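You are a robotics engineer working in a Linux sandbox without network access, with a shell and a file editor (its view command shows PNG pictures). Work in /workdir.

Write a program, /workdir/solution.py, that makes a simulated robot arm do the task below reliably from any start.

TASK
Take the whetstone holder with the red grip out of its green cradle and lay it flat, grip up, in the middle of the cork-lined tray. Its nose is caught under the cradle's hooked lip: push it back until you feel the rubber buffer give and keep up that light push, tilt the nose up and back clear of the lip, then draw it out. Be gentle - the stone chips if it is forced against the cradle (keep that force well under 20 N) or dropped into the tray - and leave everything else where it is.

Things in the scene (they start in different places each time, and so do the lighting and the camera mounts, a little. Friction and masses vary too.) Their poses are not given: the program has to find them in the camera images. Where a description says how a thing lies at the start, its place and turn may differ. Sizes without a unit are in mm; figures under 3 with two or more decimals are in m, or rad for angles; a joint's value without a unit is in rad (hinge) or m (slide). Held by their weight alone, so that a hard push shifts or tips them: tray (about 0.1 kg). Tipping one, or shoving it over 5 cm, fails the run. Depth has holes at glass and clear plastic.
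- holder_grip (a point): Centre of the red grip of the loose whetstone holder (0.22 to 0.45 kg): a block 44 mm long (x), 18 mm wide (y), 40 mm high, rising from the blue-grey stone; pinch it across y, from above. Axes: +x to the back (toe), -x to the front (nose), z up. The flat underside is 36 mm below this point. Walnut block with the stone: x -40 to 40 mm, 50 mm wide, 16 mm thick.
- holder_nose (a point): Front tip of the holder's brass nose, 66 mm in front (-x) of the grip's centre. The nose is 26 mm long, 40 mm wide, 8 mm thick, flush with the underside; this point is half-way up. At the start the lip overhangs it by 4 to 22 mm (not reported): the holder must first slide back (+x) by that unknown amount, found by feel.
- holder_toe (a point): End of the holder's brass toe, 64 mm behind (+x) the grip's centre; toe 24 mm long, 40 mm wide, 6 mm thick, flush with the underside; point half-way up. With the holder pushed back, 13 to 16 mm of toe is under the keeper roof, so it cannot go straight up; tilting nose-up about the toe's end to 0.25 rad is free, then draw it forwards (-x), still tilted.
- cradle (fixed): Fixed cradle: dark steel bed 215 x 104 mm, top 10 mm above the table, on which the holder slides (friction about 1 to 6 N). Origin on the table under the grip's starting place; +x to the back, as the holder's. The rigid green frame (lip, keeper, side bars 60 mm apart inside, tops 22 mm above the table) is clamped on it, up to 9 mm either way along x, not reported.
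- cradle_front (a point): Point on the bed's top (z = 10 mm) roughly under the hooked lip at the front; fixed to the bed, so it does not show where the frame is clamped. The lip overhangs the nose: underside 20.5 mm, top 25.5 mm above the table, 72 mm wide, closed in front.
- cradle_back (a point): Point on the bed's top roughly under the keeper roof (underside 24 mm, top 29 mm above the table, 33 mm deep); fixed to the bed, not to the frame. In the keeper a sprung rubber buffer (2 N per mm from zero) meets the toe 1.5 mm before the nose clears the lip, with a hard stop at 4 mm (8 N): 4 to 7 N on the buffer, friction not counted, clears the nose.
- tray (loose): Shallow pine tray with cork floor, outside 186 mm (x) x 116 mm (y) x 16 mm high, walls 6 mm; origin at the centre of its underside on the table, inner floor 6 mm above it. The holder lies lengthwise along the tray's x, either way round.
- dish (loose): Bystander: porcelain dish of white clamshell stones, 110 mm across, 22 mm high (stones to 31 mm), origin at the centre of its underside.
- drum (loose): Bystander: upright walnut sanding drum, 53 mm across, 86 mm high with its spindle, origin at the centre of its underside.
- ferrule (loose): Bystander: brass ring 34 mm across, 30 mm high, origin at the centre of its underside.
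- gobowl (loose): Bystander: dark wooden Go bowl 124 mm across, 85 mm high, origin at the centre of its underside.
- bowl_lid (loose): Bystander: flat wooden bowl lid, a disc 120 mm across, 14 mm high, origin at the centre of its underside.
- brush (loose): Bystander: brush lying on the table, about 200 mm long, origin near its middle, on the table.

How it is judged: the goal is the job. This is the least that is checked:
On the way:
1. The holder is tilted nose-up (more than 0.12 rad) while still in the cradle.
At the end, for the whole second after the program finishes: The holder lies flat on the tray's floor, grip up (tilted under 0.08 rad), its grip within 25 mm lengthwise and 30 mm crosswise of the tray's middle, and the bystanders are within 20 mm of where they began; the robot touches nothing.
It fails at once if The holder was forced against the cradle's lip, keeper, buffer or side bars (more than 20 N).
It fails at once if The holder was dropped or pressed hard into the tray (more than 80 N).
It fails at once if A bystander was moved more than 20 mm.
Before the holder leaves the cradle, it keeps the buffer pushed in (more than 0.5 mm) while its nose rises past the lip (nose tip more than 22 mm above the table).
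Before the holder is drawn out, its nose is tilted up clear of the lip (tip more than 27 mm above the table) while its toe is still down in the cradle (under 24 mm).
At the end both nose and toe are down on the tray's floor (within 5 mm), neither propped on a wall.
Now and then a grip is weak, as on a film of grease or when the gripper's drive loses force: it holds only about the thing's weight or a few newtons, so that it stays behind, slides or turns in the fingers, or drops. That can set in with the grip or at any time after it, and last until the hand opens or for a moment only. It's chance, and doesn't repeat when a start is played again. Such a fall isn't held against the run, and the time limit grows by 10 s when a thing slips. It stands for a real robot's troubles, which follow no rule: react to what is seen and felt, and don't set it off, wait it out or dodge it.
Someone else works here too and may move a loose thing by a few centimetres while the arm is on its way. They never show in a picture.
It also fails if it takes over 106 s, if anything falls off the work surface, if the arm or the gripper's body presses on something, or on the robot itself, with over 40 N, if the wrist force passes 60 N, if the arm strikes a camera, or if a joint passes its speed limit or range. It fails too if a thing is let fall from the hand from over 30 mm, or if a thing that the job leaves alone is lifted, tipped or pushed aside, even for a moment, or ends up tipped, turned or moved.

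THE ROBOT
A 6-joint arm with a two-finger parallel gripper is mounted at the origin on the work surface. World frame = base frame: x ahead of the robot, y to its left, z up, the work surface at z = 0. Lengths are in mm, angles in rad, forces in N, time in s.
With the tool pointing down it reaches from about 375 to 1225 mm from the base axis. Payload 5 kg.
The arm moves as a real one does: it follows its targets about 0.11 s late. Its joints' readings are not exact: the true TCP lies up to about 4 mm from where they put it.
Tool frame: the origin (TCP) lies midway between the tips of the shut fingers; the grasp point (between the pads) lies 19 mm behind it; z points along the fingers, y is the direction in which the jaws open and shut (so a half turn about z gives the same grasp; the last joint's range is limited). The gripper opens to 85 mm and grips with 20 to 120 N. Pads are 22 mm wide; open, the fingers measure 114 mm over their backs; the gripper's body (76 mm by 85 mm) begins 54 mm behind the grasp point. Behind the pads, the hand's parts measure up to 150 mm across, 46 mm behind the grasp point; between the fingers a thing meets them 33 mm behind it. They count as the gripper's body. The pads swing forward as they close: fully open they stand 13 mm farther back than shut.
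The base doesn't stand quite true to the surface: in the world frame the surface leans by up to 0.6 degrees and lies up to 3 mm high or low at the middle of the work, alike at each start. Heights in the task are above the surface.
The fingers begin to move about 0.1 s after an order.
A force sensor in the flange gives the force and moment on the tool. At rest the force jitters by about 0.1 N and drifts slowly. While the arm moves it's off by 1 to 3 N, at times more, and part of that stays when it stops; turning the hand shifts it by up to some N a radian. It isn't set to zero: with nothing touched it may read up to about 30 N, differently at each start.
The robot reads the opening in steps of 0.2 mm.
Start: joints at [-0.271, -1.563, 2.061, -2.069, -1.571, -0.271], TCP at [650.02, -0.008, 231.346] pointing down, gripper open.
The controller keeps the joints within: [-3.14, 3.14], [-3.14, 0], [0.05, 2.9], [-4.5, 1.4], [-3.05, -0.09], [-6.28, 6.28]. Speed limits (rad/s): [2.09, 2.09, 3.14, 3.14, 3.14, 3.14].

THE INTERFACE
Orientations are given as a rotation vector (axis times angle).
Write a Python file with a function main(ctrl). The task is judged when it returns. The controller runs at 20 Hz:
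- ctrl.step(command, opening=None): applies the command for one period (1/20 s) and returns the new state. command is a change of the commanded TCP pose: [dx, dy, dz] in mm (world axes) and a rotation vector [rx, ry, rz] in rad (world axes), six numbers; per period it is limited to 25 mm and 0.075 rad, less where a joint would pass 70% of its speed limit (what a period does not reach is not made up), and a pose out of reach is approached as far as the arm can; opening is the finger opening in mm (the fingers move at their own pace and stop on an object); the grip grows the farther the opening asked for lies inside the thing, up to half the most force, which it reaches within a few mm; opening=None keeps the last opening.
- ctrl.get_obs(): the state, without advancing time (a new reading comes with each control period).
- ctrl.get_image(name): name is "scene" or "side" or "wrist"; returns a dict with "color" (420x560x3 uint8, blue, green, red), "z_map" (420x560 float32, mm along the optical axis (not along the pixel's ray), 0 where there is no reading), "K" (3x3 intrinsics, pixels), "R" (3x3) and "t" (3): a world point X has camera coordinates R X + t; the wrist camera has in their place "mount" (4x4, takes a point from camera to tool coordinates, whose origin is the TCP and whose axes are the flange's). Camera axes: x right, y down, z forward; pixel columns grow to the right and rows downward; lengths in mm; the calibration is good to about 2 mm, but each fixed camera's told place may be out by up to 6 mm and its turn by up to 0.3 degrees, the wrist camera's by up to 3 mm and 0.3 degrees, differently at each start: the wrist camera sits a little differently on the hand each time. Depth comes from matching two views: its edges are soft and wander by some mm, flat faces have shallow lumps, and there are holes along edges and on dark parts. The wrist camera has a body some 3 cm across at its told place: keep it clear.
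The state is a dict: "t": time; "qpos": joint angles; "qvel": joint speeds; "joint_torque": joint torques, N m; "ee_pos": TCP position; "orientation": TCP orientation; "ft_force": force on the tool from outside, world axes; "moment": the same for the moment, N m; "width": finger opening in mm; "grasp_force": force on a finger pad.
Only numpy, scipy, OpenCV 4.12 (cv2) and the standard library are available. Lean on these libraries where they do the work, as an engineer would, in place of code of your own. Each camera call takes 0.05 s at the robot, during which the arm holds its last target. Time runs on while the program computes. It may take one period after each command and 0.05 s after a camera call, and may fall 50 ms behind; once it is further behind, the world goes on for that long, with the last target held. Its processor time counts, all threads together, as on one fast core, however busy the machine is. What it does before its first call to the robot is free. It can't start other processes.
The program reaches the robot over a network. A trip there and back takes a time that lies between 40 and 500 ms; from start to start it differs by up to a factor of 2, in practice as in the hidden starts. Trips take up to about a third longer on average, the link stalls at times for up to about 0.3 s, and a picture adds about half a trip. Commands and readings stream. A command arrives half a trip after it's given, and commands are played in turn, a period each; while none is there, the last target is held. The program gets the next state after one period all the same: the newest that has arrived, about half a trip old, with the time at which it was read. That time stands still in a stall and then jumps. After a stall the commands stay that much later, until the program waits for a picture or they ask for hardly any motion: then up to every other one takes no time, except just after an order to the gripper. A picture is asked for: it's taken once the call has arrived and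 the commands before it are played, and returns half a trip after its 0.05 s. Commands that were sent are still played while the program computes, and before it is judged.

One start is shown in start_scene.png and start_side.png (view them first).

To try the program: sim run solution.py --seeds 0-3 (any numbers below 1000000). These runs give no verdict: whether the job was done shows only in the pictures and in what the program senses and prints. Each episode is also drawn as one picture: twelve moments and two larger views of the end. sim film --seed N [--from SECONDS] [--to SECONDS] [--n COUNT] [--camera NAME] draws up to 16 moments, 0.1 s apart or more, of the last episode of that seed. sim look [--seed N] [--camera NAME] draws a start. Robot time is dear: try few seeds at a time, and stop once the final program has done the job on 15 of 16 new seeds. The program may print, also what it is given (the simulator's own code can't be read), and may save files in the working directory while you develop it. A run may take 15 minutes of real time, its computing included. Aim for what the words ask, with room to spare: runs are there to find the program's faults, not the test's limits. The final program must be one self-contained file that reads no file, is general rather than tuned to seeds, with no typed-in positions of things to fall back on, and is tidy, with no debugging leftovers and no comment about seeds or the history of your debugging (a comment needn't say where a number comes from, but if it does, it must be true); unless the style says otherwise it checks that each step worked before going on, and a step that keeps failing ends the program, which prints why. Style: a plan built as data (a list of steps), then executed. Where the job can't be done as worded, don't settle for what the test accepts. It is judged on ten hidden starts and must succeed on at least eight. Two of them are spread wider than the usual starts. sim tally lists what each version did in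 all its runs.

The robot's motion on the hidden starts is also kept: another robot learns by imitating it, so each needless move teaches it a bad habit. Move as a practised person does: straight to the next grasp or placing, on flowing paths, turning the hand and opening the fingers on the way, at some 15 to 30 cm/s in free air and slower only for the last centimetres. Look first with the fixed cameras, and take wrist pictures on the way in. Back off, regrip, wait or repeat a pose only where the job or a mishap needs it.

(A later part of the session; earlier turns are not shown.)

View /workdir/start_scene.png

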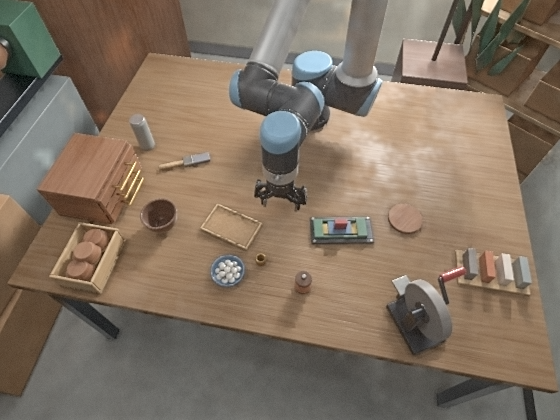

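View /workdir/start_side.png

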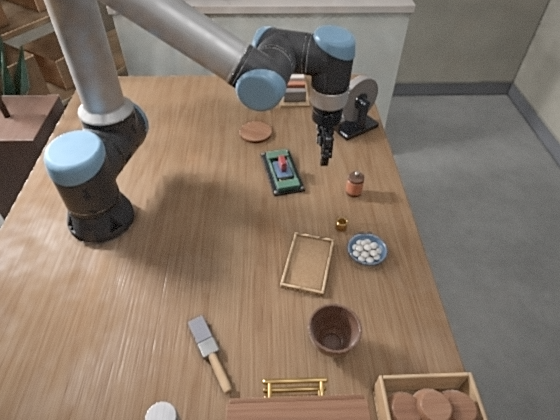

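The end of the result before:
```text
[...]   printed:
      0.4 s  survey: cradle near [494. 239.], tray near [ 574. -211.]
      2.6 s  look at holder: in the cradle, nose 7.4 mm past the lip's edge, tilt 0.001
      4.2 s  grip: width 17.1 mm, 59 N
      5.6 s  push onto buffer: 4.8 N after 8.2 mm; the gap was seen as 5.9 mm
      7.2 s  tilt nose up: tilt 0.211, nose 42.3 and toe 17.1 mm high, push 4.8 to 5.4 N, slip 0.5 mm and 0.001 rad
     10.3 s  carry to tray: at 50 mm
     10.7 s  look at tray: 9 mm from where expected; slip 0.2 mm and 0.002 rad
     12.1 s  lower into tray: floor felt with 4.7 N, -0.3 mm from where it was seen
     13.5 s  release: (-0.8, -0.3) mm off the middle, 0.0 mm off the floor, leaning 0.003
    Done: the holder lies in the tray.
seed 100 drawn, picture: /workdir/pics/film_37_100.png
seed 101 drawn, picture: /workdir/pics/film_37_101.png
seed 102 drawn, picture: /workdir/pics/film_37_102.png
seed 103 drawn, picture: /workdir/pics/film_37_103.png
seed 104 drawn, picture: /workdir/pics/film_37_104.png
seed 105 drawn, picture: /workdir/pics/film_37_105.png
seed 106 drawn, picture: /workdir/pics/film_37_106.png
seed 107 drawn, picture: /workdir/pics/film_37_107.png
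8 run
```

```bash
cd /workdir; sim run solution.py --seeds 108-115 | grep -v "drawn"; python3 - <<'E'
import cv2,glob,numpy as np
T=[]
for s in range(100,116):
    I=cv2.imread(sorted(glob.glob(f'pics/film_*_{s}.png'))[-1]);t=cv2.resize(I[675:],(480,182),interpolation=cv2.INTER_AREA);cv2.putText(t,str(s),(200,20),0,.6,(0,255,255),2);T.append(t)
cv2.imwrite('m.png',np.vstack([np.hstack(T[i:i+4]) for i in range(0,16,4)]))
E
sim film --seed 102 --from 5 --to 10 --n 12 --camera wrist
```

View /workdir/m.png

```text
seed 108: ran (16.12 s, 0.17 s of it while the program computed)
  peaks (forces smoothed over 0.04 s; joint_speed as a share of its limit): {'wrist_N': 11.69, 'joint_speed': 0.51}; upsets: ['tray was moved 27 mm at 10.2 s']
  printed:
      0.5 s  survey: cradle near [485. 249.], tray near [ 442. -274.]
      2.8 s  look at holder: in the cradle, nose 11.7 mm past the lip's edge, tilt 0.002
      4.2 s  grip: width 17.3 mm, 59 N
      5.9 s  push onto buffer: 4.8 N after 13.2 mm; the gap was seen as 10.2 mm
      7.7 s  tilt nose up: tilt 0.211, nose 42.6 and toe 17.3 mm high, push 4.8 to 5.5 N, slip 0.7 mm and 0.001 rad
     11.0 s  carry to tray: at 50 mm
     11.4 s  look at tray: 36 mm from where expected; slip 0.1 mm and 0.004 rad
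     13.3 s  lower into tray: floor felt with 4.8 N, -0.2 mm from where it was seen
     14.8 s  release: (-3.2, -0.3) mm off the middle, -0.0 mm off the floor, leaning 0.002
    Done: the holder lies in the tray.
seed 109: ran (16.36 s, 0.18 s of it while the program computed)
  peaks (forces smoothed over 0.04 s; joint_speed as a share of its limit): {'wrist_N': 11.37, 'joint_speed': 0.51}
  printed:
      0.6 s  survey: cradle near [591. 265.], tray near [546. -74.]
      3.1 s  look at holder: in the cradle, nose 13.5 mm past the lip's edge, tilt -0.001
      4.8 s  grip: width 17.1 mm, 59 N
      6.8 s  push onto buffer: 4.8 N after 14.9 mm; the gap was seen as 12.0 mm
      8.6 s  tilt nose up: tilt 0.209, nose 42.3 and toe 17.2 mm high, push 4.8 to 5.3 N, slip 0.6 mm and 0.001 rad
     11.2 s  carry to tray: at 50 mm
     11.8 s  look at tray: 15 mm from where expected; slip 0.0 mm and 0.000 rad
     13.6 s  lower into tray: floor felt with 3.2 N, -0.2 mm from where it was seen
     15.0 s  release: (-0.5, 0.2) mm off the middle, -0.0 mm off the floor, leaning 0.001
    Done: the holder lies in the tray.
seed 110: ran (15.31 s, 0.22 s of it while the program computed)
  peaks (forces smoothed over 0.04 s; joint_speed as a share of its limit): {'wrist_N': 7.03, 'joint_speed': 0.52}
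  printed:
      0.4 s  survey: cradle near [636. 262.], tray near [ 592. -314.]
      2.8 s  look at holder: in the cradle, nose 6.5 mm past the lip's edge, tilt -0.002
      4.2 s  grip: width 17.1 mm, 59 N
      5.7 s  push onto buffer: 4.8 N after 6.9 mm; the gap was seen as 5.0 mm
      7.4 s  tilt nose up: tilt 0.208, nose 43.0 and toe 18.0 mm high, push 4.5 to 5.3 N, slip 0.1 mm and 0.002 rad
     10.9 s  carry to tray: at 50 mm
     11.3 s  look at tray: 5 mm from where expected; slip 0.1 mm and 0.001 rad
     12.6 s  lower into tray: floor felt with 13.4 N, +0.1 mm from where it was seen
     13.9 s  release: (-0.4, -0.3) mm off the middle, 0.1 mm off the floor, leaning 0.002
    Done: the holder lies in the tray.
seed 111: ran (17.51 s, 0.17 s of it while the program computed)
  peaks (forces smoothed over 0.04 s; joint_speed as a share of its limit): {'wrist_N': 6.73, 'joint_speed': 0.44}
  printed:
      0.6 s  survey: cradle near [583.  99.], tray near [ 459. -187.]
      3.1 s  look at holder: in the cradle, nose 8.7 mm past the lip's edge, tilt -0.002
      4.6 s  grip: width 17.1 mm, 59 N
      5.0 s  push onto buffer FAILED: the grip has gone weak
      6.2 s  look at holder: in the cradle, nose 8.4 mm past the lip's edge, tilt 0.001
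      7.0 s  grip: width 17.1 mm, 59 N
      8.6 s  push onto buffer: 4.8 N after 9.7 mm; the gap was seen as 6.9 mm
     10.3 s  tilt nose up: tilt 0.213, nose 42.6 and toe 17.1 mm high, push 4.8 to 5.4 N, slip 0.3 mm and 0.003 rad
     12.9 s  carry to tray: at 50 mm
     13.4 s  look at tray: 7 mm from where expected; slip 0.1 mm and 0.002 rad
     14.7 s  lower into tray: floor felt with 2.8 N, -0.1 mm from where it was seen
     16.1 s  release: (-0.5, -0.2) mm off the middle, 0.0 mm off the floor, leaning 0.003
    Done: the holder lies in the tray.
seed 112: ran (15.02 s, 0.17 s of it while the program computed)
  peaks (forces smoothed over 0.04 s; joint_speed as a share of its limit): {'wrist_N': 8.11, 'joint_speed': 0.48}
  printed:
      0.5 s  survey: cradle near [482. 164.], tray near [ 514. -186.]
      3.0 s  look at holder: in the cradle, nose 9.8 mm past the lip's edge, tilt -0.001
      4.4 s  grip: width 17.1 mm, 59 N
      6.1 s  push onto buffer: 4.8 N after 10.6 mm; the gap was seen as 8.3 mm
      7.8 s  tilt nose up: tilt 0.210, nose 42.5 and toe 17.3 mm high, push 4.7 to 5.4 N, slip 0.5 mm and 0.000 rad
     10.5 s  carry to tray: at 50 mm
     11.0 s  look at tray: 7 mm from where expected; slip 0.1 mm and 0.002 rad
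     12.2 s  lower into tray: floor felt with 4.4 N, -0.0 mm from where it was seen
     13.6 s  release: (-0.4, -0.0) mm off the middle, 0.1 mm off the floor, leaning 0.002
    Done: the holder lies in the tray.
seed 113: ran (23.05 s, 0.27 s of it while the program computed)
  peaks (forces smoothed over 0.04 s; joint_speed as a share of its limit): {'wrist_N': 7.34, 'joint_speed': 0.41}
  printed:
      0.6 s  survey: cradle near [584.  18.], tray near [ 460. -173.]
      3.1 s  look at holder: in the cradle, nose 5.2 mm past the lip's edge, tilt -0.000
      4.7 s  grip: width 17.1 mm, 59 N
      8.3 s  push onto buffer FAILED: the holder stays behind in the fingers
      9.6 s  look at holder: in the cradle, nose 2.4 mm past the lip's edge, tilt 0.001
     10.4 s  grip: width 17.1 mm, 60 N
     10.8 s  push onto buffer FAILED: the grip has gone weak
     12.1 s  look at holder: in the cradle, nose 2.4 mm past the lip's edge, tilt -0.000
     12.9 s  grip: width 17.1 mm, 57 N
     14.2 s  push onto buffer: 4.8 N after 3.3 mm; the gap was seen as 0.9 mm
     16.0 s  tilt nose up: tilt 0.211, nose 42.6 and toe 17.2 mm high, push 4.8 to 5.5 N, slip 0.2 mm and 0.001 rad
     18.3 s  carry to tray: at 50 mm
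     18.8 s  look at tray: 10 mm from where expected; slip 0.1 mm and 0.001 rad
     20.2 s  lower into tray: floor felt with 3.3 N, -0.1 mm from where it was seen
     21.7 s  release: (-2.4, -0.0) mm off the middle, -0.0 mm off the floor, leaning 0.002
    Done: the holder lies in the tray.
seed 114: ran (16.52 s, 0.15 s of it while the program computed)
  peaks (forces smoothed over 0.04 s; joint_speed as a share of its limit): {'wrist_N': 8.63, 'joint_speed': 0.42}
  printed:
      0.6 s  survey: cradle near [523.  56.], tray near [ 409. -241.]
      3.2 s  look at holder: in the cradle, nose 20.2 mm past the lip's edge, tilt -0.002
      4.9 s  grip: width 17.1 mm, 59 N
      7.0 s  push onto buffer: 4.7 N after 21.1 mm; the gap was seen as 18.8 mm
      8.8 s  tilt nose up: tilt 0.218, nose 42.7 and toe 16.6 mm high, push 4.7 to 5.4 N, slip 0.7 mm and 0.008 rad
     11.4 s  carry to tray: at 50 mm
     11.9 s  look at tray: 7 mm from where expected; slip 0.1 mm and 0.004 rad
     13.7 s  lower into tray: floor felt with 3.8 N, -0.4 mm from where it was seen
     15.1 s  release: (-0.7, 0.1) mm off the middle, -0.1 mm off the floor, leaning 0.003
    Done: the holder lies in the tray.
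seed 115: ran (15.97 s, 0.15 s of it while the program computed)
  peaks (forces smoothed over 0.04 s; joint_speed as a share of its limit): {'wrist_N': 6.78, 'joint_speed': 0.4}
  printed:
      0.4 s  survey: cradle near [469. 143.], tray near [ 607. -224.]
      2.3 s  look at holder: in the cradle, nose 8.6 mm past the lip's edge, tilt -0.002
      3.9 s  grip: width 17.3 mm, 60 N
      4.5 s  push onto buffer FAILED: the grip has gone weak
      5.5 s  look at holder: in the cradle, nose 4.5 mm past the lip's edge, tilt -0.000
      6.2 s  grip: width 17.3 mm, 59 N
      7.4 s  push onto buffer: 4.7 N after 4.8 mm; the gap was seen as 3.0 mm
      9.0 s  tilt nose up: tilt 0.209, nose 42.8 and toe 17.8 mm high, push 4.7 to 6.0 N, slip 0.1 mm and 0.001 rad
     11.8 s  carry to tray: at 50 mm
     12.2 s  look at tray: 6 mm from where expected; slip 1.9 mm and 0.020 rad
     13.3 s  lower into tray: floor felt with 4.8 N, +0.3 mm from where it was seen
     14.6 s  release: (-0.5, -0.3) mm off the middle, 0.1 mm off the floor, leaning 0.002
    Done: the holder lies in the tray.
8 run
picture: /workdir/pics/part_0_102.png
```

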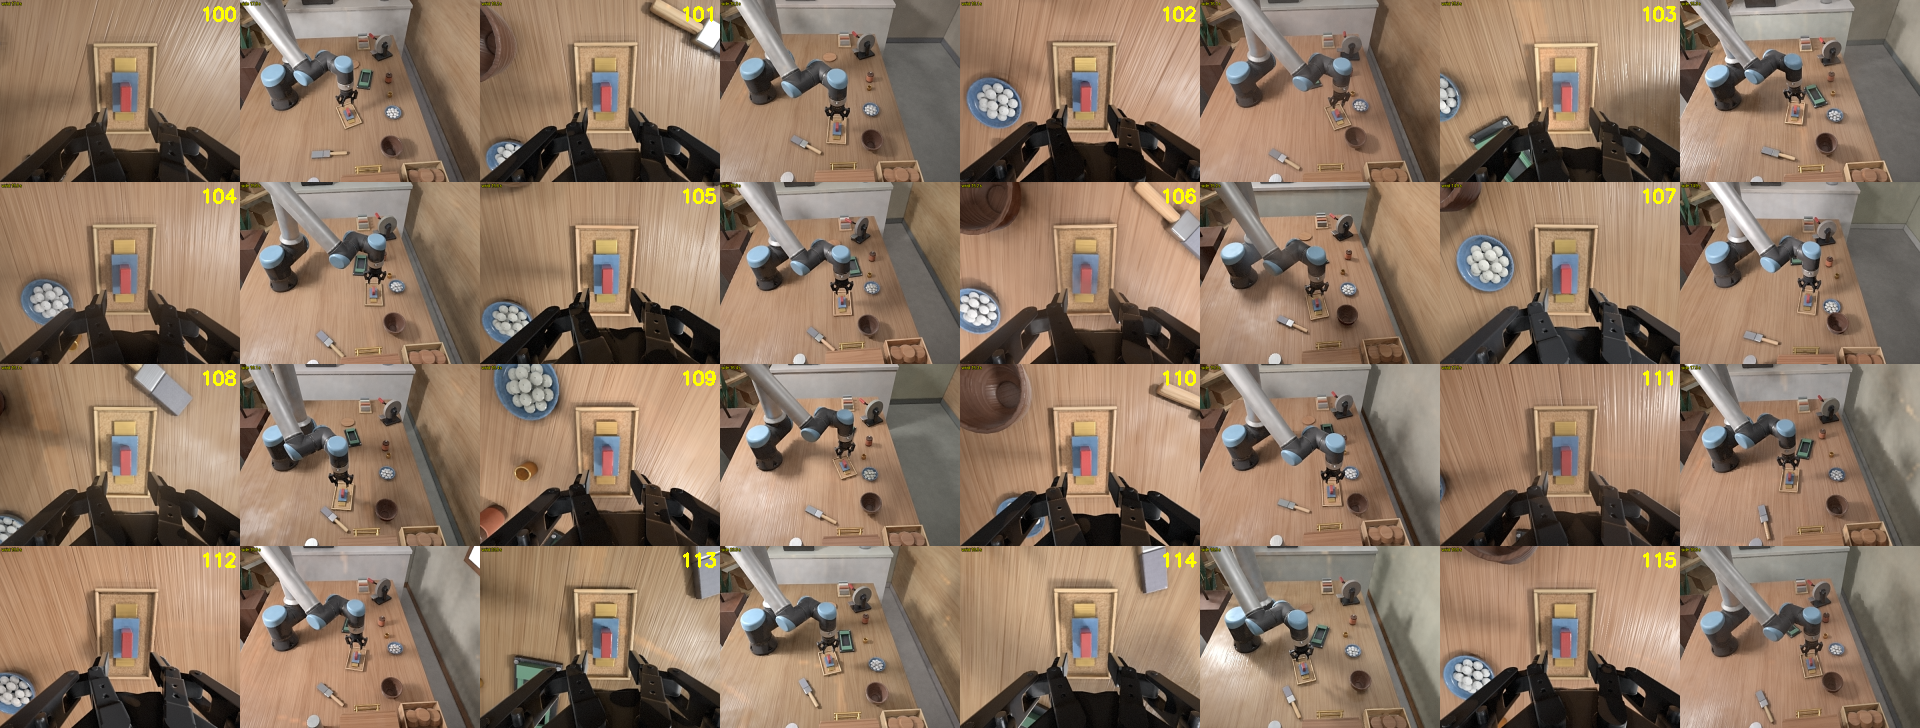

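View /workdir/pics/part_0_102.png

```bash
cd /workdir; sim tally | tail -30; grep -nE "open\(|pickle|seed|debug" solution.py; rm -rf cap.py cap2.py dev.py rec.py mis.py t1.py t2.py t3.py tr.py v2.py v3.py viz.py cases.json m*.png data __pycache__; ls
```

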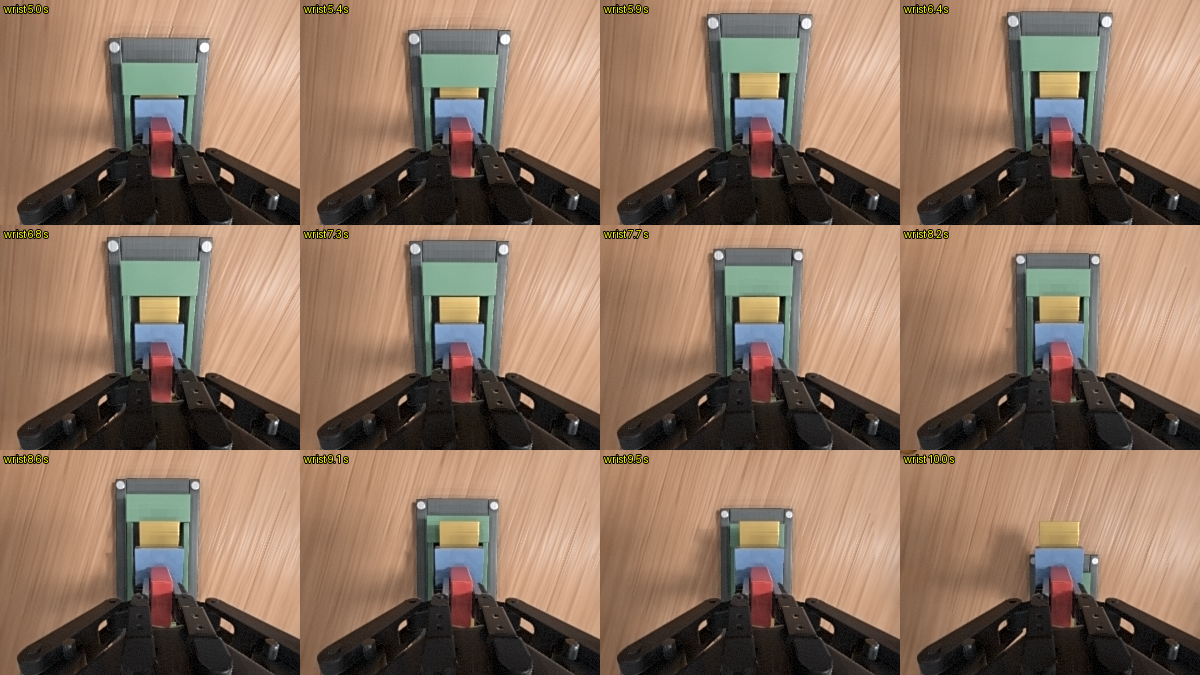

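```text
version 1, cap.py: 4 runs, on seeds 1-4; peak wrist force 0 N, highest fall 0 mm, largest shift of a thing to be left alone 0 mm
version 2, cap2.py: 1 runs, on seeds 1; peak wrist force 17 N, highest fall 0 mm, largest shift of a thing to be left alone 0 mm
version 3, dev.py: 2 runs, on seeds 1-2; peak wrist force 16 N, highest fall 0 mm, largest shift of a thing to be left alone 0 mm
version 4, dev.py: 6 runs, on seeds 3-8; peak wrist force 11 N, highest fall 0 mm, largest shift of a thing to be left alone 0 mm
version 5, dev.py: 4 runs, on seeds 1-4; peak wrist force 11 N, highest fall 28 mm, largest shift of a thing to be left alone 0 mm
version 6, dev.py: 6 runs, on seeds 1-2,5-8; peak wrist force 12 N, highest fall 26 mm, largest shift of a thing to be left alone 0 mm
version 7, dev.py: 4 runs, on seeds 1-4; peak wrist force 64 N, highest fall 17 mm, largest shift of a thing to be left alone 0 mm
version 8, dev.py: 2 runs, on seeds 1,5; peak wrist force 7 N, highest fall 22 mm, largest shift of a thing to be left alone 0 mm
version 9, solution.py as it stands: 16 runs, on seeds 100-115; peak wrist force 13 N, highest fall 0 mm, largest shift of a thing to be left alone 0 mm
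pics
solution.py
start_scene.png
start_side.png
```

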